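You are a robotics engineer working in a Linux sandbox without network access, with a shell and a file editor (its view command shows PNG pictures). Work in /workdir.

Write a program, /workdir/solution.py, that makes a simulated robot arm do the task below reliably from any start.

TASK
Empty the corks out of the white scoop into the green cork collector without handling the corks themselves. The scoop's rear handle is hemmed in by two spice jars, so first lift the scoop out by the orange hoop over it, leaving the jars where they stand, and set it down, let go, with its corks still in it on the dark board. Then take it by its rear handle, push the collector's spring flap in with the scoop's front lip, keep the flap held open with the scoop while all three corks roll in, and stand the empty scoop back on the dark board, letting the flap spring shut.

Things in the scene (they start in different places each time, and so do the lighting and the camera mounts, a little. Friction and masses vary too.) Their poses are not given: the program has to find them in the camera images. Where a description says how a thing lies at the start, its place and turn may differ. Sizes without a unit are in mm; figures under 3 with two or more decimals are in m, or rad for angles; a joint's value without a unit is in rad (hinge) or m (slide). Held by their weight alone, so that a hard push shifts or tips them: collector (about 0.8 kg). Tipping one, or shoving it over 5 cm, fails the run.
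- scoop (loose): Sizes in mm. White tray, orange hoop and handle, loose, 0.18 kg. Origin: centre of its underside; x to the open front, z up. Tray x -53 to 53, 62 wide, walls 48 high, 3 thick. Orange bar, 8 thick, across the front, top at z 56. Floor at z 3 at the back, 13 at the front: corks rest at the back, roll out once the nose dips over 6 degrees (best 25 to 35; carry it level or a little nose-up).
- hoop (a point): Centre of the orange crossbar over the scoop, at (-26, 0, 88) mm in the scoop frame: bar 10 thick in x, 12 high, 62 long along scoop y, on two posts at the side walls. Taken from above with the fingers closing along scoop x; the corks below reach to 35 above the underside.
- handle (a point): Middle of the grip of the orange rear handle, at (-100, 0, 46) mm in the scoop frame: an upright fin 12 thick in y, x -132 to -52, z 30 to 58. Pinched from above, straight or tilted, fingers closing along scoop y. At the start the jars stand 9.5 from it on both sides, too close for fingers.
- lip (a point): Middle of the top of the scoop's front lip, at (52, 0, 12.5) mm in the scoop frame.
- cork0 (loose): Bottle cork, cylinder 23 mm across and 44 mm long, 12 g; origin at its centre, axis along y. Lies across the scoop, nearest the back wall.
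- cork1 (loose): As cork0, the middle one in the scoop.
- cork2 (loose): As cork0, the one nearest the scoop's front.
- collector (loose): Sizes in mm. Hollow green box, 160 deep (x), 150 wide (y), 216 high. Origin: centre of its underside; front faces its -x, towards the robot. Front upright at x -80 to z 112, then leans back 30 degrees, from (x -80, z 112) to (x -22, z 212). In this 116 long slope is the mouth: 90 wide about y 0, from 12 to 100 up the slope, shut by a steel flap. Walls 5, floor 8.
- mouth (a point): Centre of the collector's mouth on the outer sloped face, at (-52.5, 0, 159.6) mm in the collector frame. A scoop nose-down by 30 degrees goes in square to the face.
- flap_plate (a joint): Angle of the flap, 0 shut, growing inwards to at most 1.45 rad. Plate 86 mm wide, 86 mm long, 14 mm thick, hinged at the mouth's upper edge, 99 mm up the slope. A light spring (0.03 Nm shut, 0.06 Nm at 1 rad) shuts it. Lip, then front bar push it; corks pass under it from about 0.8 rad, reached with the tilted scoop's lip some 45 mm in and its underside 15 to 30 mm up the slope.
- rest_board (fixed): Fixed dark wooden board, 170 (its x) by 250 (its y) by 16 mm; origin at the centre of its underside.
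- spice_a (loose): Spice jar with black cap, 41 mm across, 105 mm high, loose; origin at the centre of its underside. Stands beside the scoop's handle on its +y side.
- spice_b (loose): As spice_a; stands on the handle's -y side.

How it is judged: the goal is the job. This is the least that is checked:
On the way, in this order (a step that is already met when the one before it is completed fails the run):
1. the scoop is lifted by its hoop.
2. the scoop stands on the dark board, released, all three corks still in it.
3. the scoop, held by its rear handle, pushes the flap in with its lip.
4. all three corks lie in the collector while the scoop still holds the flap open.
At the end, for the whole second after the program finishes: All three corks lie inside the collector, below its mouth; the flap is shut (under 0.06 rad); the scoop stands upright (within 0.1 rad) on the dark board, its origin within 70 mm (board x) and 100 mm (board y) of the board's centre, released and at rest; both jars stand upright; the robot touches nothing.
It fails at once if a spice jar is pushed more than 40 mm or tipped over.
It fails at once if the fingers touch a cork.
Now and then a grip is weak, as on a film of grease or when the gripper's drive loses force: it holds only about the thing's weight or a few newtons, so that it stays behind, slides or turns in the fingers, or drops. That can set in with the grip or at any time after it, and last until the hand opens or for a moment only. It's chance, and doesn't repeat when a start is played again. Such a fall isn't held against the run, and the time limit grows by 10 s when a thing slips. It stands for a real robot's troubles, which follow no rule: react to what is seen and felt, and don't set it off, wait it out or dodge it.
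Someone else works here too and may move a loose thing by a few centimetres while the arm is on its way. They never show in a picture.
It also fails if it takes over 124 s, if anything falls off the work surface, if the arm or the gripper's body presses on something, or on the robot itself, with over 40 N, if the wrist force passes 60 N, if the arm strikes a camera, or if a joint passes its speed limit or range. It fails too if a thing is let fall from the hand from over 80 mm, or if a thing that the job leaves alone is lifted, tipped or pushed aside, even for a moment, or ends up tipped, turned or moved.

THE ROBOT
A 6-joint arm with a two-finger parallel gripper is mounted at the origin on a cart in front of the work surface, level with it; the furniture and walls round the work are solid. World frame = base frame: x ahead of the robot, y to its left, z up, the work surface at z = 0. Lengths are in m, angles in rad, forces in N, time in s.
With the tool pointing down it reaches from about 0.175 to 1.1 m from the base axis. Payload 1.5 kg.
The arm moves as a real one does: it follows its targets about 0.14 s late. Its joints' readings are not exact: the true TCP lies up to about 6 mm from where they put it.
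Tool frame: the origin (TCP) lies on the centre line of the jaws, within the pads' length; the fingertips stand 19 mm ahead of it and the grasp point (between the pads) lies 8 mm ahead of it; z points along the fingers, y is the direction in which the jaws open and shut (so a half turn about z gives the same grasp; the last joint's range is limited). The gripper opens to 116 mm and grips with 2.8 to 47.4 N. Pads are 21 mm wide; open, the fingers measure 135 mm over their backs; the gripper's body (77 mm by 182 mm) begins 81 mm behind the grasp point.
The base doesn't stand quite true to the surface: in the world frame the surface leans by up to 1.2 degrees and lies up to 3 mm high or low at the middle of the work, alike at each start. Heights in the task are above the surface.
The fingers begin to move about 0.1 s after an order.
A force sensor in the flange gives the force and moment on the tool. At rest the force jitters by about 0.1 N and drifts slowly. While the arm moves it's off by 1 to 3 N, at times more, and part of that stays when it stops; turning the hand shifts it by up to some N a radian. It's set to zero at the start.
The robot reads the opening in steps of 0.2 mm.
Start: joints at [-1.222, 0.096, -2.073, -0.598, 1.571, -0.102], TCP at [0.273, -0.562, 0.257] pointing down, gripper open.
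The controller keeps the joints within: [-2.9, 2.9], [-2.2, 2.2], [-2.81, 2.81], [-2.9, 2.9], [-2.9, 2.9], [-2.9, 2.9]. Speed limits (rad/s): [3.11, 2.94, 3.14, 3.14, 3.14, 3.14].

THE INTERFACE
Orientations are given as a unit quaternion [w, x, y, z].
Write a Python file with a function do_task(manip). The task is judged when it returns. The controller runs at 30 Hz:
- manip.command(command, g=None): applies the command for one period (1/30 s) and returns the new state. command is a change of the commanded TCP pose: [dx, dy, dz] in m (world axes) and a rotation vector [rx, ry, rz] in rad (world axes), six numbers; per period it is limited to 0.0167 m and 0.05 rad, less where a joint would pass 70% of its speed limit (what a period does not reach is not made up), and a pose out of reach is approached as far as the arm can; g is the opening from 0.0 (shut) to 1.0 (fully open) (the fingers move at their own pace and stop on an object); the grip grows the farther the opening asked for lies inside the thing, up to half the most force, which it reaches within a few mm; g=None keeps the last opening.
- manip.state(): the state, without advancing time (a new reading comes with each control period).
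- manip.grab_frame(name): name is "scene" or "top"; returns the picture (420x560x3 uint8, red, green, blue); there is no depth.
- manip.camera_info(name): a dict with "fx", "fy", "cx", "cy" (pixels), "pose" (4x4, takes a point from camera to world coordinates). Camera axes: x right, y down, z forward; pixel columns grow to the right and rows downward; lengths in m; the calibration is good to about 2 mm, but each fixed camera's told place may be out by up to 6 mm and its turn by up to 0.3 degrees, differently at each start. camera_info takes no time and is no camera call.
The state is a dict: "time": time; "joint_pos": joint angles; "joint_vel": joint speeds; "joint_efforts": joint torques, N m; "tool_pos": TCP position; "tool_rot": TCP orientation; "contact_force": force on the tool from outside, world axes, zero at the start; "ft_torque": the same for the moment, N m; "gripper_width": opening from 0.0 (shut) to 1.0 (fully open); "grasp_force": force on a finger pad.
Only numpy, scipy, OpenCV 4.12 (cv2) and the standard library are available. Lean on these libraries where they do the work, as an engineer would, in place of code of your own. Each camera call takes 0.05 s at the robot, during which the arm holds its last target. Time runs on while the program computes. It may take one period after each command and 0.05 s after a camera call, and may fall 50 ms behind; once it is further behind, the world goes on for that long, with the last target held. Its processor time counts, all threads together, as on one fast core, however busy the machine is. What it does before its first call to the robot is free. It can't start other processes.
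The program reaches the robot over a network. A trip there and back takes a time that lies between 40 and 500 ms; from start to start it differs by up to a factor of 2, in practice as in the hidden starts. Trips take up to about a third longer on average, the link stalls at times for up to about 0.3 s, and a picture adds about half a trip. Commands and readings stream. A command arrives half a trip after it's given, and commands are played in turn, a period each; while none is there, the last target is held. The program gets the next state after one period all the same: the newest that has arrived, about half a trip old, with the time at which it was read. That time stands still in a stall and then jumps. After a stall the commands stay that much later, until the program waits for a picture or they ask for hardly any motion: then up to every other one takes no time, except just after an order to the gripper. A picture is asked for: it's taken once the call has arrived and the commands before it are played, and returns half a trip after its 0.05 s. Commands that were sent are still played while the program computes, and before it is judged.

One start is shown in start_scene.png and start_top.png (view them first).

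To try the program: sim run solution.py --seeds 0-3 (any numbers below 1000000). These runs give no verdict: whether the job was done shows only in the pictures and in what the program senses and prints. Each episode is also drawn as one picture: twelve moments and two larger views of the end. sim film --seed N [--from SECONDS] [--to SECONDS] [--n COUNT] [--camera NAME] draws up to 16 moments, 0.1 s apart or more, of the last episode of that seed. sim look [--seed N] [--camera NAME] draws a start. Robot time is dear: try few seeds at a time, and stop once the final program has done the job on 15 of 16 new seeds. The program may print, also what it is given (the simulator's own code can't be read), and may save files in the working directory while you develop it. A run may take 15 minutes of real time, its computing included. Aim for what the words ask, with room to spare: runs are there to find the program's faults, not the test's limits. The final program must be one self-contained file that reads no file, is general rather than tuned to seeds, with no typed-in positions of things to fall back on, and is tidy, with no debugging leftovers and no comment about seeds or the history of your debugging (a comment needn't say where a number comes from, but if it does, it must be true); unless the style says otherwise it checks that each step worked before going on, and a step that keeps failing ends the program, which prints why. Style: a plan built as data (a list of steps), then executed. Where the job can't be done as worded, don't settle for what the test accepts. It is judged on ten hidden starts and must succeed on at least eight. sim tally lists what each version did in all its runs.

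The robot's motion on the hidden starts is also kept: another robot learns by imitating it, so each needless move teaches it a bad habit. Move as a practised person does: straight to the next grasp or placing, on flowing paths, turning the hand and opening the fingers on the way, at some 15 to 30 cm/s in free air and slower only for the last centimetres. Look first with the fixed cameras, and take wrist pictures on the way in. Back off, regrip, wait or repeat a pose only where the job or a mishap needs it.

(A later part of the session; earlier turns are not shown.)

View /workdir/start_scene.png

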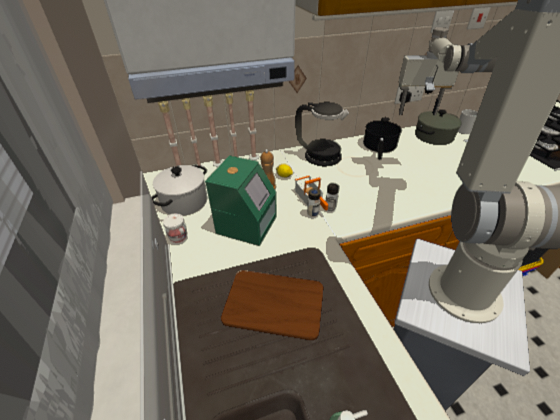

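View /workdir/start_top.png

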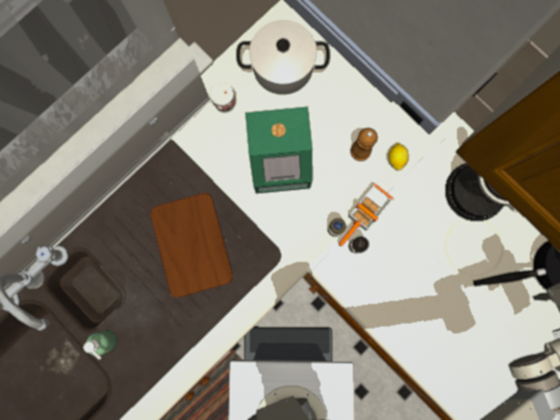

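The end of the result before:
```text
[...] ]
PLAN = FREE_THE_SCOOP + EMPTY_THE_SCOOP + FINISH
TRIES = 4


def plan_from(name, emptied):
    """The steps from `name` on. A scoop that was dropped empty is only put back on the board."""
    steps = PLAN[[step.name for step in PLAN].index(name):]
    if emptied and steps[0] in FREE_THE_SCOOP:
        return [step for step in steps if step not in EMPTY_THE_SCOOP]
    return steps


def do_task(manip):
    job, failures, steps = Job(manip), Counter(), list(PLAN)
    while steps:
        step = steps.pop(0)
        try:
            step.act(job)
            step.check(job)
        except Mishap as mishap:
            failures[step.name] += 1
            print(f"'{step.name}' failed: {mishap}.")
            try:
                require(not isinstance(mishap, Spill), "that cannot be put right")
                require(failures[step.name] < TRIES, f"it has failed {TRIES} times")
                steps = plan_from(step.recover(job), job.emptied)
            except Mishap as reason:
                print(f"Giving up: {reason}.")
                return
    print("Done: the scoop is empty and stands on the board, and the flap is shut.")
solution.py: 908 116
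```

```bash
cd /workdir && sed -n 1,540p solution.py
```

```bash
cd /workdir && sed -n 540,1100p solution.py; cat rec.py
```

```text
"""Empty a scoop of corks into a collector with a spring flap.

Things are found by fitting their outlines to the two fixed cameras' pictures. The job itself is
the list PLAN at the end of the file: each step acts, then is checked, and names its way back
into the plan for when the check fails. Poses are 4x4 matrices; lengths are in m unless marked.
"""
import itertools
from collections import Counter, namedtuple

import cv2
import numpy as np
from numpy.linalg import inv, norm
from scipy.ndimage import map_coordinates
from scipy.optimize import least_squares
from scipy.spatial import ConvexHull
from scipy.spatial.transform import Rotation

MM = 1e-3
DEG = np.pi / 180


class Mishap(Exception):
    """A step did not work; the message says why."""


class Spill(Mishap):
    """Corks have fallen out. The fingers may not touch them, so this ends the job."""


def require(condition, reason, kind=Mishap):
    if not condition:
        raise kind(reason)


# ------------------------------------------------------------------- poses

def twist(v):
    """Pose from a shift v[:3] and a rotation vector v[3:]."""
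    T = np.eye(4)
    T[:3, :3] = cv2.Rodrigues(np.array(v[3:], float))[0]
    T[:3, 3] = v[:3]
    return T


def pose(xyz=(0, 0, 0), yaw=0.0, dip=0.0):
    """Pose at xyz whose x axis heads along `yaw` and points down by `dip`."""
    return twist([*xyz, 0, 0, yaw]) @ twist([0, 0, 0, 0, dip, 0])


def about(point, yaw=0.0, dip=0.0):
    """The same turn, made about `point`."""
    return pose(point, yaw, dip) @ pose(-np.asarray(point))


def raised(T, height):
    return pose((0, 0, height)) @ T


def apply(T, points):
    return np.asarray(points) @ T[:3, :3].T + T[:3, 3]


def difference(A, B):
    """Shift and rotation vector, in world axes, that lead from A to B."""
    return np.r_[B[:3, 3] - A[:3, 3], Rotation.from_matrix(B[:3, :3] @ A[:3, :3].T).as_rotvec()]


def blend(A, B, share):
    """The pose `share` of the way from A to B."""
    step = share * difference(A, B)
    T = twist(step) @ A
    T[:3, 3] = A[:3, 3] + step[:3]
    return T


def heading(T):
    return np.arctan2(-T[0, 1], T[1, 1])


def dip_of(T):
    return np.arctan2(-T[2, 0], T[2, 2])


def azimuth(T):
    return np.arctan2(T[1, 3], T[0, 3])


def wrap(angle):
    return (angle + np.pi) % (2 * np.pi) - np.pi


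# ------------------------------------------------------------------ shapes

class Solid:
    """A convex body, from its corners in mm."""

    def __init__(self, corners):
        self.hull = ConvexHull(np.array(corners, float) * MM)
        self.planes = np.unique(self.hull.equations.round(7), axis=0)

    def edge_samples(self, step, margin):
        """Rows of (point, edge direction, normal of one face, normal of the other)."""
        hull, rows = self.hull, []
        for i, neighbours in enumerate(hull.neighbors):
            for j in neighbours[neighbours > i]:
                n1, n2 = hull.equations[[i, j], :3]
                a, b = hull.points[np.intersect1d(hull.simplices[i], hull.simplices[j])]
                length = norm(b - a)
                span = length - 2 * margin
                if n1 @ n2 < 0.999 and span > 0:
                    along, count = (b - a) / length, max(1, round(span / step))
                    rows += [[a + (margin + span * (k + 0.5) / count) * along, along, n1, n2]
                             for k in range(count)]
        return rows

    def blocks(self, eye, rays, reach):
        """Whether eye + t * ray passes through the body for some t < reach."""
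        slope = self.planes[:, :3] @ rays.T
        t = -(self.planes[:, :3] @ eye + self.planes[:, 3])[:, None] / np.where(slope == 0, 1e-12, slope)
        enter = np.where(slope < 0, t, -np.inf).max(axis=0)
        leave = np.where(slope >= 0, t, np.inf).min(axis=0)
        return (enter < leave) & (enter < reach)


def box(x, y, z):
    return Solid(list(itertools.product(x, y, z)))


def bar(x, y, z, bevel):
    """A box with its four long edges bevelled, as rounded bars look in the pictures."""
    limits, corners = np.array([x, y, z], float), []
    for axis in np.argsort(np.ptp(limits, axis=1))[:2]:
        slim = limits.copy()
        slim[axis] += (bevel, -bevel)
        corners += itertools.product(*slim)
    return Solid(corners)


class Model:
    """A thing whose `painted` parts stand out in one mix of red, green and blue, its tint.

    Its edges are sampled every `step` mm, up to `margin` from the corners. Those lower than
    `shaded` mm lie in its own shade when seen from above, and are then left out. A fit that
    finds the share `sure` of them needs no wider search. Searches use `likeness`, a function of
    red, green and blue that falls by about 1 across the outline.
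    """

    def __init__(self, painted, plain, mix, gamma, contrast, step, margin, likeness=None, sure=1, shaded=-1):
        self.painted, self.plain, self.likeness = painted, plain, likeness
        self.contrast, self.sure, self.shaded = contrast, sure, shaded * MM
        self.curve = (255 * np.linspace(0, 1, 256) ** gamma).astype(np.float32)
        self.mix = np.array([mix], np.float32)
        self.edges = np.array([row for s in painted for row in s.edge_samples(step * MM, margin * MM)])
        self.middle = self.edges[:, 0].mean(axis=0)


SCOOP = Model(
    painted=[bar((-131, -52), (-6, 6), (31, 58), 3.5),       # handle
             bar((45.5, 53.5), (-31, 31), (48, 56), 2.5),    # front bar
             bar((-31, -21), (-31, 31), (84, 94), 3),        # hoop and its posts
             bar((-30, -22), (26, 32), (48, 86), 2), bar((-30, -22), (-32, -26), (48, 86), 2)],
    plain=[box((-53, 53), (28, 31), (0, 48)), box((-53, 53), (-31, -28), (0, 48)),
           box((-53, -50), (-31, 31), (0, 48))],
    mix=(1, 0, -1), gamma=1, contrast=14, step=3, margin=1.4,
    likeness=lambda r, g, b: (r - b) / 56, sure=0.72, shaded=45)
COLLECTOR = Model(
    painted=[Solid([(x, y, z) for y in (-75, 75)
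                    for x, z in ((-80, 0), (-80, 112), (-20, 216), (80, 216), (80, 0))])],
    plain=[], mix=(-1.4, 1, 0), gamma=2, contrast=1.5, step=8, margin=6,
    likeness=lambda r, g, b: 9 * (g - r) / (g + r + 10), sure=0.88)
BOARD = Model(painted=[box((-84.3, 84.3), (-124.6, 124.6), (1, 15))],    # less its rounded edges
              plain=[], mix=(1, -1, 0), gamma=1, contrast=6, step=10, margin=22)
HAND = [box((-36, 36), (-91, 91), (-145, -73)), box((-36, 36), (-36, 36), (-270, -145))]  # tool frame

BOARD_TOP = 0.016
NOSE = np.array([0.053, 0, 0])                    # lower front edge of the scoop
SLOPE = pose((-0.080, 0, 0.112), dip=30 * DEG)    # on the collector: x into the mouth, z up the slope


# ------------------------------------------------------------------ vision

class View:
    """One picture, the camera that took it and where the hand was."""

    def __init__(self, image, info, camera_pose, tool):
        self.image, self.pose, self.tool, self.tints = image, camera_pose, tool, {}
        self.focal = np.array([info["fx"], info["fy"]])
        self.centre = np.array([info["cx"], info["cy"]])

    def tint(self, model):
        if model not in self.tints:
            self.tints[model] = cv2.transform(cv2.LUT(self.image, model.curve), model.mix)
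        return self.tints[model]

    def project(self, points, camera_pose=None):
        T = self.pose if camera_pose is None else camera_pose
        p = (points - T[:3, 3]) @ T[:3, :3]
        return p[..., :2] / p[..., 2:] * self.focal + self.centre

    def rays(self, pixels):
        return np.c_[(pixels - self.centre) / self.focal, np.ones(len(pixels))] @ self.pose[:3, :3].T

    def on_plane(self, pixels, z):
        rays = self.rays(pixels)
        return self.pose[:3, 3] + rays * ((z - self.pose[2, 3]) / rays[:, 2:])

    def hidden(self, solids, T, points):
        """Which world points lie behind the solids, these being at pose T."""
        eye, points = apply(inv(T), self.pose[:3, 3]), apply(inv(T), points)
        behind = np.zeros(len(points), bool)
        for solid in solids:
            behind |= solid.blocks(eye, points - eye, 0.998)
        return behind

    def colours(self, points):
        pixels = self.project(points).astype(np.float32)[None]
        return cv2.remap(self.image, pixels, None, cv2.INTER_LINEAR)[0].T.astype(float)

    def outline(self, model, T):
        """The visible outline of the painted parts: model points, pixels, outward normals."""
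        eye = apply(inv(T), self.pose[:3, 3])
        point, along, n1, n2 = model.edges.transpose(1, 0, 2)
        sight = (point - eye) / norm(point - eye, axis=1, keepdims=True)
        keep = ((sight * n1).sum(1) * (sight * n2).sum(1) < 0) & (np.abs((sight * along).sum(1)) < 0.9)
        keep &= (point[:, 2] > model.shaded) | (sight[:, 2] > -0.9)
        point, along, out = point[keep], along[keep], (n1 + n2)[keep]
        world = apply(T, point)
        pixel = self.project(world)
        tangent = self.project(apply(T, point + MM * along)) - pixel
        normal = tangent[:, ::-1] * (1, -1) / norm(tangent, axis=1, keepdims=True)
        normal *= np.sign(((self.project(apply(T, point + MM * out)) - pixel) * normal).sum(1))[:, None]
        hidden = self.hidden(model.plain, T, world) | self.hidden(HAND, self.tool, world)
        beside = self.rays(np.r_[pixel + 0.3 * normal, pixel + 2 * normal]) @ T[:3, :3]
        for solid in model.painted:
            hidden |= solid.blocks(eye, beside, np.inf).reshape(2, -1).any(axis=0)
        return point[~hidden], pixel[~hidden], normal[~hidden]

    def match(self, model, T, reach):
        """Edges found within `reach` pixels of the outline, and which of its points have one."""
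        point, pixel, normal = self.outline(model, T)
        offsets = np.arange(-reach - 0.75, reach + 0.76, 0.25)
        line = pixel[:, None] + offsets[:, None] * normal[:, None]
        profile = map_coordinates(self.tint(model), [line[..., 1], line[..., 0]], order=1, mode="nearest")
        drop = profile[:, :-4] - profile[:, 4:]
        best, peak = drop.argmax(axis=1), drop.max(axis=1)
        good = (peak > model.contrast) & (best > 0) & (best < drop.shape[1] - 1)
        near = np.abs(np.arange(drop.shape[1]) - best[:, None]) <= 4
        weight = (np.clip(drop - 0.6 * peak[:, None], 0, None) * near)[good]
        shift = weight @ offsets[2:-2] / weight.sum(axis=1)
        return (point[good], pixel[good] + shift[:, None] * normal[good], normal[good]), good

    def misfit(self, edges, T, camera_pose=None):
        point, found, normal = edges
        return ((self.project(apply(T, point), camera_pose) - found) * normal).sum(axis=1)


def soften(pixels):
    """Residuals, scaled so that least squares all but ignores outliers."""
    return 0.5 * np.sign(pixels) * np.sqrt(np.log1p((2 * pixels) ** 2))


def grid(radius, step, heights=(0,)):
    line = np.arange(-radius, radius + step / 2, step)
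    return np.array(list(itertools.product(line, line, heights)))


def turns(model, T, limit, step):
    """T turned about the model's middle by up to `limit` degrees either way."""
    return [T @ about(model.middle, angle * DEG) for angle in np.arange(-limit, limit + 1, step)]


def search(views, model, poses, shifts):
    """Of all the poses, each under all the shifts, the one that shows the strongest outline."""
    scores, counts = np.zeros((len(poses), len(shifts))), np.full((len(poses), 1), 10)
    for view in views:
        likeness = cv2.GaussianBlur(model.likeness(*cv2.split(view.image.astype(np.float32))), (0, 0), 0.8)
        for i, T in enumerate(poses):
            point, _, normal = (values[::3] for values in view.outline(model, T))
            if len(point):
                pixel = view.project(apply(T, point) + shifts[:, None])
                inner, outer = (cv2.remap(likeness, (pixel + side * normal).astype(np.float32), None,
                                          cv2.INTER_LINEAR) for side in (-1.3, 1.3))
                scores[i] += np.clip(inner - outer, -1, 1).sum(axis=1)
                counts[i] += len(point)
    i, j = np.unravel_index((scores / counts).argmax(), scores.shape)
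    return pose(shifts[j]) @ poses[i]


def agreement(views, model, T):
    """Share of the expected outline that the pictures show."""
    found = np.concatenate([view.match(model, T, 1.0)[1] for view in views])
    return found.sum() / max(len(found), 40)


def refine(views, model, guess, spread):
    """Fit a pose to the edges; `spread` is the guess's uncertainty along and about its own axes."""
    def unpack(x):
        return guess @ twist(x * spread)

    def residuals(x):
        T = unpack(x)
        return np.concatenate([soften(view.misfit(e, T)) for view, e in zip(views, edges)] + [x])

    x = np.zeros(6)
    for reach in (3, 2, 1.5):
        edges = [view.match(model, unpack(x), reach)[0] for view in views]
        x = least_squares(residuals, x, method="lm", xtol=1e-2, ftol=1e-3).x
    return unpack(x)


STANDING = np.array([10 * MM, 10 * MM, 0.5 * MM, 0.1 * DEG, 0.1 * DEG, 5 * DEG])
IN_HAND = np.array([8 * MM, 8 * MM, 8 * MM, 0.2 * DEG, 4 * DEG, 0.4 * DEG])
FALLEN = np.array([10 * MM, 10 * MM, 8 * MM, 4 * DEG, 4 * DEG, 5 * DEG])
AGREED = 0.55


def locate(views, model, spread, searches):
    """The best pose from a series of ever wider searches, each (poses, shifts); None if none fits."""
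    best, best_score = None, AGREED
    for poses, shifts in searches:
        T = refine(views, model, search(views, model, poses, shifts), spread)
        score = agreement(views, model, T)
        if score > best_score:
            best, best_score = T, score
        if score > model.sure:
            break
    return best


def locate_standing(views, model, guess):
    """Pose of a thing that stands at `guess` or has been moved some centimetres from there."""
    return locate(views, model, STANDING, [(turns(model, guess, 4, 4), grid(0.012, 0.003)),
                                           (turns(model, guess, 30, 5), grid(0.06, 0.004))])


def find_patch(top, hues, saturation, height, size):
    """Rough pose of the coloured patch that is most like a rectangle of `size` from above."""
    hsv = cv2.cvtColor(top.image, cv2.COLOR_RGB2HSV)
    mask = cv2.inRange(hsv, (hues[0], saturation, 15), (hues[1], 255, 255))
    mask = cv2.morphologyEx(mask, cv2.MORPH_OPEN, np.ones((3, 3)))
    patches = []
    for contour in cv2.findContours(mask, cv2.RETR_EXTERNAL, cv2.CHAIN_APPROX_SIMPLE)[0]:
        if cv2.contourArea(contour) > 800:
            flat = top.on_plane(contour[:, 0].astype(float), height)[:, :2].astype(np.float32)
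            centre, sides, angle = cv2.minAreaRect(flat)
            error = np.abs(np.sort(sides) / size - 1).sum() + 1 - cv2.contourArea(flat) / np.prod(sides)
            patches.append((error, centre, (angle + 90 * (sides[0] > sides[1])) * DEG))
    require(patches, "the board or the collector is not in view")
    _, centre, yaw = min(patches)
    return pose((*centre, 0), yaw)


def find_scoop(top):
    """Rough pose of the scoop, sought round the places with the most thin orange lines."""
    ridges = cv2.morphologyEx(top.tint(SCOOP), cv2.MORPH_TOPHAT, np.ones((9, 9)))
    density = cv2.GaussianBlur(np.clip(ridges - 40, 0, None), (0, 0), 14)
    found = []
    while len(found) < 4 and not any(score > SCOOP.sure for score, _ in found):
        peak = cv2.minMaxLoc(density)[3]
        cv2.circle(density, peak, 30, 0, -1)
        spot = top.on_plane(np.array([peak], float), SCOOP.middle[2])[0]
        T = search([top], SCOOP, turns(SCOOP, pose(spot - SCOOP.middle), 176, 8), grid(0.08, 0.005))
        T = refine([top], SCOOP, search([top], SCOOP, turns(SCOOP, T, 6, 3), grid(0.008, 0.002)), STANDING)
        found.append((agreement([top], SCOOP, T), T))
    T = max(found, key=lambda pair: pair[0])[1]
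    return pose((*T[:2, 3], 0), heading(T))


def find_all(top):
    """Rough poses of the board, the collector and the scoop, from the top view alone."""
    board = find_patch(top, (4, 20), 120, BOARD_TOP, (0.17, 0.25))

    green = find_patch(top, (50, 90), 45, 0.16, (0.15, 0.17))
    away = azimuth(green) + wrap(4 * (heading(green) - azimuth(green))) / 4
    collector = search([top], COLLECTOR, turns(COLLECTOR, pose(green[:3, 3], away), 12, 3), grid(0.048, 0.003))

    return board, collector, find_scoop(top)


def survey(views, models, guesses):
    """Fit the things, the surface under them and the errors in the views' poses all together."""
    spread = np.r_[np.tile([3 * MM] * 3 + [0.15 * DEG] * 3, 2), 2 * MM, 0.6 * DEG, 0.6 * DEG,
                   np.tile([0.05, 0.05, 0.3], len(models))]
    middle = pose(np.mean([T[:3, 3] for T in guesses], axis=0))
    told = [view.pose for view in views]

    def unpack(x):
        x = x * spread
        cameras = [T @ twist(v) for T, v in zip(told, x[:12].reshape(2, 6))]
        surface = middle @ twist([0, 0, *x[12:15], 0]) @ inv(middle)
        return cameras, [surface @ T @ twist([a, b, 0, 0, 0, c])
                         for T, (a, b, c) in zip(guesses, x[15:].reshape(-1, 3))]

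    def residuals(x):
        cameras, things = unpack(x)
        misfits = [view.misfit(e, T, camera) for T, per_view in zip(things, edges)
                   for view, camera, e in zip(views, cameras, per_view)]
        return np.r_[soften(np.concatenate(misfits) * 2 / reach), x]

    x = np.zeros(len(spread))
    for reach in (5, 3, 2, 1.5):
        edges = [[view.match(m, T, reach)[0] for view in views] for m, T in zip(models, unpack(x)[1])]
        x = least_squares(residuals, x, method="lm", xtol=1e-2, ftol=1e-2).x
        for view, camera in zip(views, unpack(x)[0]):
            view.pose = camera
    return unpack(x)[1]


def count_corks(top, scoop):
    """Corks in the tray, as the cork-coloured length of its floor over one cork's diameter."""
    xs, ys = np.meshgrid(np.arange(-46, 46, 2) * MM, np.array([-10, 0, 10]) * MM, indexing="ij")
    points = apply(scoop, np.c_[xs.ravel(), ys.ravel(), np.full(xs.size, 0.02)])
    covered = top.hidden(SCOOP.painted + SCOOP.plain, scoop, points) | top.hidden(HAND, top.tool, points)
    covered = np.convolve(covered.reshape(xs.shape).any(axis=1), np.ones(7), "same") > 0
    require(covered.mean() < 0.7, "the inside of the scoop is not in view")
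    red, _, blue = top.colours(points)
    cork = (red - blue > 0.28 * red).reshape(xs.shape).mean(axis=1)
    return np.interp(xs[:, 0], xs[~covered, 0], cork[~covered]).sum() * 2 / 23


def flap_is_shut(top, collector):
    """Whether grey steel, not the green inside of the box, shows at the bottom of the mouth."""
    points = apply(collector @ SLOPE, [(0, y * MM, s * MM) for y in range(-30, 31, 10) for s in (20, 26, 36)])
    red, green, _ = top.colours(points)
    return np.mean(red > 0.8 * green) > 0.6


def stray_cork(first, top, scoop, collector):
    """Whether a cork-coloured patch has appeared since `first`, away from scoop and collector."""
    now = cv2.inRange(cv2.cvtColor(top.image, cv2.COLOR_RGB2HSV), (9, 95, 110), (19, 175, 255))
    now[cv2.absdiff(first.image, top.image).max(axis=2) < 40] = 0
    for model, T in ((SCOOP, scoop), (COLLECTOR, collector)):
        outline = cv2.convexHull(top.project(apply(T, model.edges[:, 0])).astype(np.int32))
        cv2.fillConvexPoly(now, outline, 0)
    patches = cv2.connectedComponentsWithStats(cv2.morphologyEx(now, cv2.MORPH_OPEN, np.ones((4, 4))))[2]
    return any(40 < area < 450 for area in patches[1:, cv2.CC_STAT_AREA])


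# --------------------------------------------------------------------- arm

PERIOD = 1 / 30
MAX_OPENING = 0.116
TURN_RATE = 1.3


def elbow_room(tool):
    """How much farther the first wrist joint is from the shoulder than with the elbow nearly folded."""
    x, y, z = apply(tool, (0, 0, -0.222))
    tilt = np.arctan2(tool[:2, 2] @ (x, y) / np.hypot(x, y), -tool[2, 2])
    reach = np.sqrt(x * x + y * y - 0.064 ** 2)
    return np.hypot(reach - 0.169 * np.cos(tilt), z - 0.169 * np.sin(tilt) - 0.287) - 0.185


def trajectory(start, route, ease):
    """One pose per period along a route of (pose, speed), its corners and ends eased over `ease` s."""
    poses, times = [start], [0.0]
    for T, speed in route:
        step = difference(poses[-1], T)
        times.append(times[-1] + max(norm(step[:3]) / speed, norm(step[3:]) / TURN_RATE, 1e-4))
        poses.append(T)
    poses = np.array(poses)
    quats = Rotation.from_matrix(poses[:, :3, :3]).as_quat()
    quats[1:] *= np.cumprod(np.sign((quats[1:] * quats[:-1]).sum(axis=1)))[:, None]
    window = np.hanning(round(ease / PERIOD) + 2)[1:-1]
    ticks = np.arange(2 - len(window), np.ceil(times[-1] / PERIOD) + len(window)) * PERIOD
    smooth = np.array([np.convolve(np.interp(ticks, times, column), window / window.sum(), "valid")
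                       for column in np.c_[poses[:, :3, 3], quats].T]).T
    path = np.tile(np.eye(4), (len(smooth), 1, 1))
    path[:, :3, :3], path[:, :3, 3] = Rotation.from_quat(smooth[:, 3:]).as_matrix(), smooth[:, :3]
    return path


class Arm:
    """Streams poses to the robot and keeps its recent readings."""

    def __init__(self, manip):
        self.manip, self.readings = manip, [manip.state()]
        self.target, self.commands = self.tcp, 0

    @property
    def state(self):
        return self.readings[-1]

    @property
    def tcp(self):
        turn = Rotation.from_quat(np.roll(self.state["tool_rot"], -1))
        return twist([*self.state["tool_pos"], *turn.as_rotvec()])

    @property
    def width(self):
        return self.state["gripper_width"] * MAX_OPENING

    def mean(self, key, newest=0, count=3):
        """Mean of `count` readings, the latest of them `newest` periods old."""
        return np.mean([s[key] for s in self.readings[::-1][newest:newest + count]], axis=0)

    def send(self, T, opening=None):
        g = None if opening is None else opening / MAX_OPENING
        self.readings = self.readings[-40:] + [self.manip.command(difference(self.target, T), g)]
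        self.target, self.commands = T, self.commands + 1

    def wait(self, seconds, opening=None, until=lambda: False):
        for _ in range(round(seconds / PERIOD)):
            self.send(self.target, opening)
            if until():
                break

    def move(self, route, frame=np.eye(4), opening=None, ease=0.5, until=lambda: False):
        """Take `frame`, which is fixed to the tool, along the route. True if `until` cut it short.

        `opening` is a width, or a function that gives one for each period.
        """
        for T in trajectory(self.target @ frame, route, ease) @ inv(frame):
            self.send(T, opening() if callable(opening) else opening)
            if until():
                return True
        return False

    def resync(self):
        """At rest in free air: drop whatever part of the commands the controller did not take."""
        self.readings.append(self.manip.state())
        lost = difference(self.tcp, self.target)
        if norm(self.state["joint_vel"]) < 0.02 and (norm(lost[:3]) > 4 * MM or norm(lost[3:]) > DEG):
            self.target = self.tcp


# --------------------------------------------------------------------- job

def grasp(point, yaw=0.0, tilt=0.0):
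    """Tool pose that puts the grasp point at `point`, the fingers pointing down and `tilt` forward."""
    return pose(point, yaw, -tilt) @ twist([0, 0, 0, np.pi, 0, 0]) @ pose((0, 0, -0.008))


HOOP_POINT = (-0.026, 0, 0.085)
HANDLE_POINT = (-0.090, 0, 0.040)    # deep and a little forward, against the tray's moment
HANDLE_GRASPS = [grasp(HANDLE_POINT, tilt=tilt * DEG) for tilt in (12, 8, 4, 0)]
VIEWING = HANDLE_GRASPS[0]           # leaves the tray open to the top camera
OPEN = 0.052
FAST, BRISK, SLOW, CREEP = 0.28, 0.16, 0.07, 0.012
SETTLE = 0.17           # s for the arm to catch up with its target
```

```text
SETTLE = 0.17           # s for the arm to catch up with its target
HOVER = 0.055
OVER_JARS = 0.128
WEIGHT, FLANGE = 2.1, 0.165          # N, the full scoop; m from the grasp point back to the force sensor
BORNE_MOMENT = 0.06                  # N m about the pinch, well under that of the scoop held level
CARRY_DIP, CATCH_DIP = -11, -20      # degrees: nose-up as a rule, and more so once the grip has slipped
# Places at the mouth: the nose's depth and its height up the slope in mm, the scoop's dip in
# degrees, and the speed to get there. The scoop comes nose-up and high over the sill, and dips only
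# while its lip is well inside. There it keeps low, for near the hinge the flap is so hard to push
# that the collector would slide.
BEFORE_MOUTH = (-42, 16)
WAY_IN = [(-14, 27, -7, 0.09), (0, 32, -4, 0.06), (23, 31.5, 2, 0.045),
          (26, 27, 14, 0.013), (30, 21, 26, 0.016), (39, 20, 30, 0.035)]
POURING = (55, 21, 30)
WAY_OUT = [(30, 23, 24, 0.07), (22, 31, 6, 0.03), (-30, 22, 1, 0.15)]
OPEN_DEPTH = 0.044


class Job:
    """What is known of the scene, and the actions, checks and recoveries that the plan is made of."""

    def __init__(self, manip):
        self.manip, self.arm = manip, Arm(manip)
        self.cameras = {name: manip.camera_info(name)["pose"] for name in ("top", "scene")}
        self.views, self.looked_at = {}, 0
        self.board = self.collector = None
        self.scoop = None       # where the scoop stands, or last stood
        self.grip = None        # the held scoop's pose in the tool frame
        self.placed = None      # where the arm stood the scoop by its hoop
        self.unloaded = None    # wrist force and moment just before the fingers closed
        self.handle_grasp = self.first_view = None
        self.pours, self.emptied, self.slipped = 0, False, False

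    @property
    def held(self):
        return self.arm.target @ self.grip

    # ---- seeing

    def look(self, *names):
        """Take pictures; those taken earlier at the same stop are kept."""
        if self.looked_at != self.arm.commands:
            self.views, self.looked_at = {}, self.arm.commands
        for name in names:
            if name not in self.views:
                self.views[name] = View(self.manip.grab_frame(name), self.manip.camera_info(name),
                                        self.cameras[name], self.arm.target)
        return list(self.views.values())

    def see_standing_scoop(self, camera):
        scoop = locate_standing(self.look(camera), SCOOP, self.scoop)
        if scoop is None:
            scoop = locate_standing(self.look("top", "scene"), SCOOP, self.scoop)
        require(scoop is not None, "the scoop does not stand where it was expected")
        self.scoop = scoop

    def see_held_scoop(self, *cameras):
        if self.looked_at != self.arm.commands:
            self.arm.wait(SETTLE)
        views = self.look(*cameras)
        self.arm.resync()
        shifts = grid(0.009, 0.003, np.arange(-9, 10, 3) * MM)
        return locate(views, SCOOP, IN_HAND,
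                      [([self.held @ about(HANDLE_POINT, dip=dip * DEG) for dip in dips], shifts)
                       for dips in ((-4, 0, 4, 8), range(-16, 100, 4))])

    def see_collector(self):
        """Update the collector's pose from this stop's pictures; False if they do not show it."""
        collector = locate_standing(self.look(), COLLECTOR, self.collector)
        if collector is not None:
            self.collector = collector
        return collector is not None

    def correct_vision(self, shift):
        """Move everything that was seen by `shift`, to agree with what the arm has felt."""
        T = pose(shift)
        self.cameras = {name: T @ camera for name, camera in self.cameras.items()}
        self.board, self.collector, self.scoop = T @ self.board, T @ self.collector, T @ self.scoop
        self.views = {}

    # ---- feeling

    def lost(self):
        return self.arm.width < 0.005

    def weak(self):
        return self.arm.mean("grasp_force") < 16

    def force_step(self):
        """The change of force in the last moment, which leaves out the sensor's slow errors."""
        return self.arm.mean("contact_force", 0, 2) - self.arm.mean("contact_force", 5, 6)

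    def falters(self):
        """Whether the grip has gone weak while the scoop has hardly left its place."""
        return self.weak() and self.near(self.scoop, 0.014)

    def jolted(self):
        """Whether the grip has just faltered, or the scoop's nose has been caught with a jerk."""
        step = (self.arm.mean("ft_torque", 0, 1) - self.arm.mean("ft_torque", 3, 6)) @ self.held[:3, 1]
        return step > 0.22 or self.arm.state["grasp_force"] < self.arm.mean("grasp_force", 3, 6) - 3

    # ---- places and paths

    def rest_pose(self):
        """The scoop on the middle of the board, heading the way it pours."""
        turn = heading(self.collector) - heading(self.board)
        return self.board @ pose((0, 0, BOARD_TOP), turn) @ pose((0.015, 0, 0))

    def at_mouth(self, depth, height, dip):
        nose = pose((depth * MM, 0, height * MM), dip=(dip - 30) * DEG)
        return self.collector @ SLOPE @ nose @ pose(-NOSE)

    def pouring_pose(self):
        """The scoop right inside the mouth; steeper with each repeat, for a cork that will not roll."""
        depth, height, dip = POURING
        repeats = min(self.pours, 2)
        return self.at_mouth(depth, height - 4 * repeats, dip + 5 * repeats)

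    def near(self, goal, distance):
        return norm(self.held[:3, 3] - goal[:3, 3]) < distance

    def depth(self):
        """How far the held scoop's nose is inside the mouth."""
        return apply(inv(self.collector @ SLOPE) @ self.held, NOSE)[0]

    def on_board(self, scoop, margin):
        x, y, _ = apply(inv(self.board), scoop[:3, 3])
        return abs(x) < 0.085 - margin and abs(y) < 0.125 - margin

    def stood(self, scoop):
        """The scoop at the same place and heading, standing on the board or on the counter."""
        local = inv(self.board) @ scoop
        return self.board @ pose((*local[:2, 3], BOARD_TOP * self.on_board(scoop, 0)), heading(local))

    def hoop_grasp(self):
        """Of the two ways round to pinch the hoop, the nearer one that the last joint can carry."""
        options = []
        for yaw in (-np.pi / 2, np.pi / 2):
            pick, place = (wrap(azimuth(T) - heading(T) - yaw) for T in (self.scoop, self.rest_pose()))
            turn = abs(pick - self.arm.state["joint_pos"][5])
            if max(abs(pick), abs(place), abs(pick - place)) < 2.7 and turn < 2.9:
                options.append((turn, yaw))
        require(options, "the hoop is turned out of the wrist's reach")
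        return grasp(HOOP_POINT, min(options)[1])

    def unfolded(self, scoop):
        """The pose made less nose-up, and then higher, until the elbow has room."""
        while elbow_room(scoop @ inv(self.grip)) < 0:
            scoop = scoop @ about(NOSE, dip=0.5 * DEG) if dip_of(scoop) < -2 * DEG else raised(scoop, 2 * MM)
        return scoop

    def clearance(self, scoop, retreats=np.zeros(1)):
        """Distance from above between the collector and the scoop's front, drawn back by each retreat."""
        front = apply(inv(self.collector) @ scoop, [NOSE + (0, y, 0) for y in (-0.031, 0, 0.031)])
        front = front[None, :, :2] - np.outer(retreats, (1, 0))[:, None]
        return norm(np.clip(np.abs(front) - (0.08, 0.075), 0, None), axis=2).min(axis=1)

    def swing(self, start, goal):
        """Route for the scoop that stays high and bows out just enough to pass the collector."""
        shares, retreats = np.linspace(0, 1, 17), np.arange(0, 0.15, 0.003)
        line = [blend(start, goal, share) for share in shares]
        rise = goal[2, 3] - start[2, 3]
        lifts = rise * ((1 - (1 - shares) ** 3 if rise > 0 else shares ** 3) - shares)
        first, last = self.clearance(start)[0], self.clearance(goal)[0]
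        bows = np.zeros(len(shares))
        for share, T in zip(shares[1:-1], line[1:-1]):
            needed = min(0.05, first + 0.1 * share, last + 0.1 * (1 - share))
            bow = retreats[np.argmax(self.clearance(T, retreats) >= needed)]
            bows = np.maximum(bows, np.interp(shares, (0, share, 1), (0, bow, 0)))
        return [(pose((*(-bow * self.collector[:2, 0]), lift)) @ T, FAST)
                for T, bow, lift in zip(line, bows, lifts)][1:]

    # ---- moves that the actions share

    def carry(self, route, ease, opening=None, until=lambda: False, bump=10):
        """Take the held scoop along the route. True if `until` cut it short."""
        stopped = self.arm.move(route, self.grip, opening, ease,
                                lambda: until() or self.lost() or norm(self.force_step()) > bump)
        self.check_held()
        require(not stopped or until(), "the scoop ran into something")
        return stopped

    def pinch(self, tool_on_scoop):
        """Come down on the scoop, first getting over it if it has been moved, and close the fingers."""
        goal = self.scoop @ tool_on_scoop
        offset = difference(self.arm.target, goal)
        moved = norm(offset[:2]) > 0.01 or abs(offset[5]) > 5 * DEG
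        route = [(raised(goal, HOVER - 0.015), BRISK)] * int(moved) + [(goal, SLOW)]
        stopped = self.arm.move(route, ease=0.35, until=lambda: norm(self.force_step()) > 8)
        require(not stopped, "the fingers ran into something")
        self.arm.wait(0.3, 0.0)
        self.unloaded = {key: self.arm.mean(key) for key in ("contact_force", "ft_torque")}
        self.arm.wait(0.9, until=lambda: not self.weak())
        self.grip = inv(tool_on_scoop)

    def easing_grip(self, goal, distance):
        """Openings that halve the grip near the goal, so that it gives way when the scoop lands."""
        eased = self.arm.width - 0.1 * MM
        return lambda: eased if self.near(goal, distance) else 0.0

    def stop_pressing(self):
        """On landing, take back what the target has run ahead of the arm, and start to open."""
        overshoot = self.arm.tcp[2, 3] - self.arm.target[2, 3]
        self.arm.send(raised(self.arm.target, np.clip(overshoot - 2 * MM, 0, 12 * MM)), OPEN)

    def open_fingers(self):
        self.grip = None
        self.arm.wait(1.2, OPEN, until=lambda: self.arm.width > 0.02)

    def let_go(self):
        self.scoop = self.stood(self.held)
        self.open_fingers()

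    def leave_for(self, goal, first=(), until=lambda: False):
        """Swing the scoop to `goal`, by way of `first` or, if it is in the mouth, the way out."""
        inside = self.clearance(self.held)[0] < 0.01 and not self.slipped
        route = [(self.at_mouth(*place), speed) for *place, speed in WAY_OUT
                 if inside and place[0] * MM < self.depth()] or list(first)
        swing = self.swing(route[-1][0] if route else self.held, goal)
        return self.carry(route + [(self.unfolded(T), speed) for T, speed in swing], ease=0.5, until=until)

    # ---- actions

    def find_things(self):
        self.views = {}
        views = self.look("top", "scene")
        self.board, self.collector, self.scoop = survey(views, (BOARD, COLLECTOR, SCOOP), find_all(views[0]))

    def reach_hoop(self):
        hover = raised(self.scoop @ self.hoop_grasp(), HOVER)
        via = blend(self.arm.target, hover, 0.85)
        distance = norm(difference(self.arm.target, hover)[:2])
        via[2, 3] = max(via[2, 3], hover[2, 3] + min(0.03, distance / 4))
        self.arm.move([(via, FAST), (hover, BRISK)], opening=OPEN, ease=0.6)

    def grip_hoop(self):
        self.pinch(self.hoop_grasp())

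    def carry_to_board(self):
        """Up, across, and down until the board takes the scoop's weight."""
        lifted, rest = raised(self.held, OVER_JARS - self.held[2, 3]), self.rest_pose()

        def landed():
            support = self.arm.mean("contact_force", 0, 2) - self.unloaded["contact_force"]
            return self.near(rest, 0.025) and support[2] > 3

        route = [(raised(self.held, 0.01), SLOW), (lifted, BRISK), *self.swing(lifted, raised(rest, 0.045)),
                 (raised(rest, 0.010), SLOW), (raised(rest, -0.018), CREEP)]
        self.carry(route, 0.6, self.easing_grip(rest, 0.06), lambda: landed() or self.falters())
        require(not self.falters(), "the grip is weak")
        require(landed(), "the scoop did not meet the board")

    def release_hoop(self):
        self.stop_pressing()
        self.let_go()
        self.placed = self.scoop

    def hover_at_handle(self):
        hover = raised(self.scoop @ VIEWING, HOVER)
        route = [(hover, BRISK)]
        if norm(difference(self.arm.target, hover)[3:]) > 0.5:    # clear the hoop before turning
            rise = max(0, self.scoop[2, 3] + 0.135 - self.arm.target[2, 3])
            route.insert(0, (raised(self.arm.target, rise), BRISK))
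        self.arm.move(route, opening=OPEN)

    def grip_handle(self):
        """With the hand tilted as far as leaves the elbow room in front of the collector."""
        nearest = self.at_mouth(*BEFORE_MOUTH, CARRY_DIP / 2)
        self.handle_grasp = next((T for T in HANDLE_GRASPS if elbow_room(nearest @ T) > 0), HANDLE_GRASPS[-1])
        self.slipped = False
        self.pinch(self.handle_grasp)

    def heft(self):
        """Lift the scoop so little that the corks stay in even if the grip lets its nose sink."""
        self.arm.move([(raised(self.arm.target, 0.011), SLOW)], ease=0.25)
        self.arm.wait(1.0, until=lambda: self.arm.mean("tool_pos")[2] > self.arm.target[2, 3] - 3 * MM)

    def carry_to_mouth(self):
        """Nose-up from the start, so that a small slip spills nothing."""
        from_board = self.near(self.scoop, 0.03)
        tipped_up = raised(self.held @ about(HANDLE_POINT, dip=CARRY_DIP * DEG), 0.02)
        stopped = self.leave_for(self.at_mouth(*BEFORE_MOUTH, CATCH_DIP if self.slipped else CARRY_DIP),
                                 first=[(tipped_up, BRISK)] if from_board else [],
                                 until=lambda: from_board and not self.near(self.scoop, 0.06) and self.jolted())
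        require(not stopped, "the scoop slipped on its way")

    def push_flap(self):
        """Lip first, then tipping. A jolt stops it for as long as the corks cannot have rolled."""
        def caught():
            return dip_of(self.held) < 7 * DEG and (self.jolted() or self.force_step() @ self.held[:3, 0] < -3)

        route = [(self.at_mouth(*place), speed) for *place, speed in WAY_IN] + [(self.pouring_pose(), 0.04)]
        require(not self.carry(route, ease=0.35, until=caught), "the scoop slipped or caught on its way in")

    def hold_flap(self):
        """Wait for the corks to roll in, first following the collector if it has given way."""
        if self.depth() < OPEN_DEPTH:
            self.carry([(self.pouring_pose(), 0.03)], ease=0.3)
            self.check_in_mouth()
        self.arm.wait(0.7)
        self.pours += 1

    def carry_back(self):
        """To above the board, so high that the scoop would clear it even if it hung from the fingers."""
        above = raised(self.rest_pose(), 0.125) @ VIEWING @ self.grip
        self.leave_for(above)

    def stand_scoop(self):
        """Lower the hand to the height of its grasp.

        A sunken nose lands first and the hand arcs back about it, a little wide so that it is
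        dragged rather than jammed; this lays the scoop flat even from hanging.
        """
        sag = np.clip(dip_of(self.handle_grasp @ self.grip), 0, 76 * DEG)
        self.grip, rest = inv(self.handle_grasp), self.rest_pose()
        arc = [rest @ pose((apply(about(NOSE, dip=dip), HANDLE_POINT) - HANDLE_POINT) * (1.2, 1, 1))
               for dip in np.linspace(sag + 4 * DEG, 0, 13)]
        route = [(raised(arc[0], 0.005 + 0.015 * np.sin(sag)), BRISK)] + [(T, 0.05) for T in arc[1:]]
        hanging = sag > 45 * DEG
        if self.carry(route, 0.45, self.easing_grip(rest, 1.0 if hanging else 0.02), bump=30 if hanging else 10,
                      until=lambda: self.near(rest, 0.02) and self.force_step()[2] > 8):
            self.stop_pressing()
        self.let_go()

    def look_round(self):
        self.look("top")

    # ---- checks

    def check_found(self):
        for name, model, T in (("board", BOARD, self.board), ("collector", COLLECTOR, self.collector),
                               ("scoop", SCOOP, self.scoop)):
            require(agreement(self.look(), model, T) > AGREED, f"the {name} was not found")
        self.cameras = {name: view.pose for name, view in self.views.items()}
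        self.first_view = self.views["top"]

    def check_at_hoop(self):
        self.see_standing_scoop("scene")
        self.see_collector()
        self.arm.resync()

    def check_held(self):
        require(not self.lost(), "the scoop slipped out of the fingers")

    def check_gripped(self):
        require(0.007 < self.arm.width < 0.016, "the fingers missed")
        require(not self.weak(), "the grip is weak")

    def check_released(self):
        require(self.arm.width > 0.02, "the fingers did not open")

    def check_at_handle(self):
        self.see_standing_scoop("top")
        require(self.on_board(self.scoop, 0.01), "the scoop is not on the board")
        require(self.pours or count_corks(self.views["top"], self.scoop) > 2.05,
                "corks have left the scoop", Spill)
        self.see_collector()
        self.arm.resync()
        if self.placed is not None:
            # Along the scoop's x axis the pinched hoop was just where the arm had it.
            error = apply(inv(self.placed), self.scoop[:3, 3])
            if norm(error[:2]) < 0.016:
                self.correct_vision(-error[0] * self.placed[:3, 0])
            self.placed = None

    def check_borne(self):
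        self.check_gripped()
        moment = (self.arm.mean("ft_torque") - self.unloaded["ft_torque"]) @ self.scoop[:3, 1]
        require(moment - WEIGHT * FLANGE * self.handle_grasp[0, 2] > BORNE_MOMENT, "the scoop turns in the fingers")

    def check_at_mouth(self):
        held = self.see_held_scoop("top", "scene")
        require(held is not None, "the scoop is not seen in the hand")
        self.grip = inv(self.arm.target) @ held
        require(dip_of(held) < 16 * DEG, "the scoop has tipped in the fingers")
        if self.slipped and not self.pours:
            require(count_corks(self.views["top"], held) > 1, "corks have left the scoop", Spill)
        self.slipped = False
        require(self.see_collector(), "the collector does not stand where it was expected")

    def check_in_mouth(self):
        held = self.see_held_scoop("scene")
        if held is not None:    # the flap presses the nose down
            sag = np.clip(dip_of(inv(self.held) @ held), 0, 10 * DEG)
            self.grip = self.grip @ about(HANDLE_POINT, dip=sag)
        self.see_collector()
        require(self.depth() > 0.02, "the scoop has not gone into the mouth")

    def check_flap_held(self):
        self.check_held()
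        require(self.depth() >= OPEN_DEPTH, "the flap is not open far enough")
        self.emptied = True

    def check_emptied(self):
        held = self.see_held_scoop("top")
        if held is None:
            held = self.see_held_scoop("top", "scene")
        if held is not None:    # if it is hidden here, the corks are counted once it stands
            self.grip = inv(self.arm.target) @ held
            if dip_of(held) < 20 * DEG:
                self.emptied = count_corks(self.views["top"], held) < 0.4
                require(self.emptied, "a cork is still in the scoop")

    def check_stands_empty(self):
        self.see_standing_scoop("top")
        require(self.on_board(self.scoop, 0.03), "the scoop is not well on the board")
        self.emptied = count_corks(self.views["top"], self.scoop) < 0.4
        require(self.emptied, "a cork is still in the scoop")
        require(self.see_collector(), "the collector does not stand where it was expected")
        self.emptied = flap_is_shut(self.views["top"], self.collector)
        require(self.emptied, "something holds the flap open")

    def check_no_strays(self):
        require(not stray_cork(self.first_view, self.views["top"], self.scoop, self.collector),
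                "a cork seems to lie outside the collector", Spill)

    # ---- recoveries: each returns the name of the step to go on with

    def regroup(self):
        """With the scoop down or gone: open, rise, find it again and take up the plan from there."""
        guess = self.scoop if self.grip is None else self.stood(self.arm.tcp @ self.grip)
        self.placed = None
        self.open_fingers()
        rise = guess[2, 3] + 0.15 - self.arm.target[2, 3]
        if rise > 0.01:
            self.arm.move([(raised(self.arm.target, rise), BRISK)])
        heights = np.array([0, BOARD_TOP]) - apply(inv(self.board), guess[:3, 3])[2]
        scoop = locate(self.look("top", "scene"), SCOOP, FALLEN,
                       [(turns(SCOOP, self.scoop, 12, 4), grid(0.03, 0.004)),
                        (turns(SCOOP, guess, 176, 8), grid(0.11, 0.005, heights))])
        require(scoop is not None, "the scoop does not stand upright anywhere near")
        upright = scoop[2, 2] > np.cos(4 * DEG)
        self.scoop = self.stood(scoop) if upright else scoop
        if upright and self.on_board(scoop, 0.03) and abs(wrap(heading(scoop) - azimuth(scoop))) < 75 * DEG:
            return "back off" if self.emptied else "reach handle"
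        return "reach hoop"

    def look_again(self):
        return "find things"

    def regrip(self, step):
        """Take a fresh grip on the spot if the fingers are on the scoop."""
        if self.grip is None or not 0.007 < self.arm.width < 0.016:
            return self.regroup()
        self.arm.move([(self.scoop, SLOW)], self.grip, self.easing_grip(self.scoop, 0.02), ease=0.25)
        self.open_fingers()
        return step

    def regrip_hoop(self):
        return self.regrip("grip hoop")

    def regrip_handle(self):
        return self.regrip("grip handle")

    def carry_again(self, step):
        """If the scoop is still in hand, ease off whatever stopped it and go on with `step`."""
        if self.grip is None or self.lost():
            return self.regroup()
        self.arm.move([(raised(self.arm.tcp, 0.01), BRISK)], ease=0.2)
        return step

    def land_again(self):
        return self.regrip_hoop() if self.falters() else self.carry_again("carry to board")

    def stand_again(self):
        return self.carry_again("carry back")

    def catch_corks(self):
        """Turn the nose up at once, so that corks which have begun to roll go back, then look anew."""
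        if self.lost() or self.depth() > 0.03 and self.clearance(self.held)[0] < 0.01:
            return self.pour_again()
        if dip_of(self.handle_grasp @ self.grip) > 27 * DEG:    # turned too far to pour with this grip
            self.carry_back()
            self.stand_scoop()
            return self.regroup()
        self.slipped = True
        caught = raised(self.held @ about(NOSE, dip=CATCH_DIP * DEG - dip_of(self.held)), 0.012)
        self.arm.move([(self.unfolded(caught), BRISK)], self.grip, ease=0.2, until=self.lost)
        self.arm.wait(0.3)
        return self.pour_again()

    def pour_again(self):
        return self.regroup() if self.lost() else "carry to mouth"


# -------------------------------------------------------------------- plan

Step = namedtuple("Step", "name act check recover")

FREE_THE_SCOOP = [
    Step("find things", Job.find_things, Job.check_found, Job.look_again),
    Step("reach hoop", Job.reach_hoop, Job.check_at_hoop, Job.regroup),
    Step("grip hoop", Job.grip_hoop, Job.check_gripped, Job.regrip_hoop),
    Step("carry to board", Job.carry_to_board, Job.check_held, Job.land_again),
    Step("release hoop", Job.release_hoop, Job.check_released, Job.regroup),
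]
EMPTY_THE_SCOOP = [
    Step("reach handle", Job.hover_at_handle, Job.check_at_handle, Job.regroup),
    Step("grip handle", Job.grip_handle, Job.check_gripped, Job.regrip_handle),
    Step("heft", Job.heft, Job.check_borne, Job.regrip_handle),
    Step("carry to mouth", Job.carry_to_mouth, Job.check_at_mouth, Job.catch_corks),
    Step("push flap", Job.push_flap, Job.check_in_mouth, Job.catch_corks),
    Step("hold flap", Job.hold_flap, Job.check_flap_held, Job.pour_again),
    Step("carry back", Job.carry_back, Job.check_emptied, Job.pour_again),
    Step("stand scoop", Job.stand_scoop, Job.check_released, Job.stand_again),
]
FINISH = [
    Step("back off", Job.hover_at_handle, Job.check_stands_empty, Job.regroup),
    Step("look round", Job.look_round, Job.check_no_strays, None),
]
PLAN = FREE_THE_SCOOP + EMPTY_THE_SCOOP + FINISH
TRIES = 4


def plan_from(name, emptied):
    """The steps from `name` on. A scoop that was dropped empty is only put back on the board."""
    steps = PLAN[[step.name for step in PLAN].index(name):]
    if emptied and steps[0] in FREE_THE_SCOOP:
        return [step for step in steps if step not in EMPTY_THE_SCOOP]
    return steps


def do_task(manip):
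    job, failures, steps = Job(manip), Counter(), list(PLAN)
    while steps:
        step = steps.pop(0)
        try:
            step.act(job)
            step.check(job)
        except Mishap as mishap:
            failures[step.name] += 1
            print(f"'{step.name}' failed: {mishap}.")
            try:
                require(not isinstance(mishap, Spill), "that cannot be put right")
                require(failures[step.name] < TRIES, f"it has failed {TRIES} times")
                steps = plan_from(step.recover(job), job.emptied)
            except Mishap as reason:
                print(f"Giving up: {reason}.")
                return
    print("Done: the scoop is empty and stands on the board, and the flap is shut.")

import pickle as _p, time as _t
class Rec:
    def __init__(s,m): s.m=m; s.log=[]; s.frames=[]; s.marks=[]; s.infos={n:m.camera_info(n) for n in ('scene','top')}
    def state(s): return s.m.state()
    def camera_info(s,n): return s.m.camera_info(n)
    def command(s,c,g=None):
        st=s.m.command(c,g); s.log.append((np.array(c),g,st)); return st
    def grab_frame(s,n):
        im=s.m.grab_frame(n); s.frames.append((n,im,s.m.state(),len(s.log))); return im
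    def save(s):
        f='data/r_%.5f.pkl'%s.infos['top']['pose'][0,3]
        _p.dump(dict(log=s.log,frames=s.frames,infos=s.infos,marks=s.marks),open(f,'wb')); print(f)
_notes=[]
def _f(T): return np.r_[T[:3,3]*1e3,Rotation.from_matrix(T[:3,:3]).as_euler('ZYX',degrees=True)]
_ag=agreement
def agreement(v,m,T):
    a=_ag(v,m,T); _notes.append('%s%d=%.2f'%('S' if m is SCOOP else 'C' if m is COLLECTOR else 'B',len(v),a)); return a
_cc=count_corks
def count_corks(*a):
    c=_cc(*a); _notes.append('corks=%.2f'%c); return c
_sh=Job.see_held_scoop
def _see(job,*views):
    T=_sh(job,*views)
    if T is not None: _notes.append('held-nominal %s nose %s'%(_f(inv(job.arm.target@job.grip)@T),_f(inv(job.collector@SLOPE)@T@pose(NOSE))))
    return T
Job.see_held_scoop=_see
_cv=Job.correct_vision
def _c(job,s): _notes.append('bias %s'%(s*1e3)); _cv(job,s)
Job.correct_vision=_c
def _wrap(st):
    def act(job):
        job._t0=job.manip.state()['time']; job._k=len(job.manip.log); job._z=job.arm.target[2,3]; job._old=(job.scoop,job.collector)
        job.manip.marks.append((st.name,job._k)); st.act(job)
    def check(job):
        try: st.check(job)
        finally:
            L=[s for _,_,s in job.manip.log[job._k:]]
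            for n,a,b in zip(('scoop','col'),job._old,(job.scoop,job.collector)):
                if a is not b and b is not None: _notes.append('%s %s'%(n,_f(b)[:4] if a is None else _f(inv(a)@b)[:4]))
            if st.name=='heft': _notes.append('tilt=%.0f M=%.3f'%(np.arcsin(job.handle_grasp[0,2])/DEG,(job.arm.mean('ft_torque')-job.unloaded['ft_torque'])@job.scoop[:3,1]))
            if st.name=='carry to board' and job.grip is not None: _notes.append('landed=%.1f'%(1e3*((job.arm.tcp@job.grip)[2,3]-job.rest_pose()[2,3])))
            if st.name in('carry to board','carry to mouth','push flap','hold flap','carry back') and L: _notes.append('gf=%.0f'%min(s['grasp_force'] for s in L[:len(L) if st.name!='carry to board' else 80]))
            if st.name=='hold flap': _notes.append('depth=%.1f'%(job.depth()*1e3))
            F=np.array([s['contact_force'] for s in L]) if L else np.zeros((1,3))
            print('%4.1f %-14s dF=%.1f'%(job._t0,st.name,norm(F-F[0],axis=1).max()),'q3=%.2f'%min([0]+[s['joint_pos'][2] for s in L]),' '.join(_notes)); _notes.clear()
    return st._replace(act=act,check=check)
FREE_THE_SCOOP,EMPTY_THE_SCOOP,FINISH=([_wrap(s) for s in P] for P in (FREE_THE_SCOOP,EMPTY_THE_SCOOP,FINISH)); PLAN=FREE_THE_SCOOP+EMPTY_THE_SCOOP+FINISH
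_do=do_task
def do_task(m):
    np.set_printoptions(precision=1,suppress=True,linewidth=200)
    r=Rec(m)
    try: _do(r)
    finally: r.save()
```

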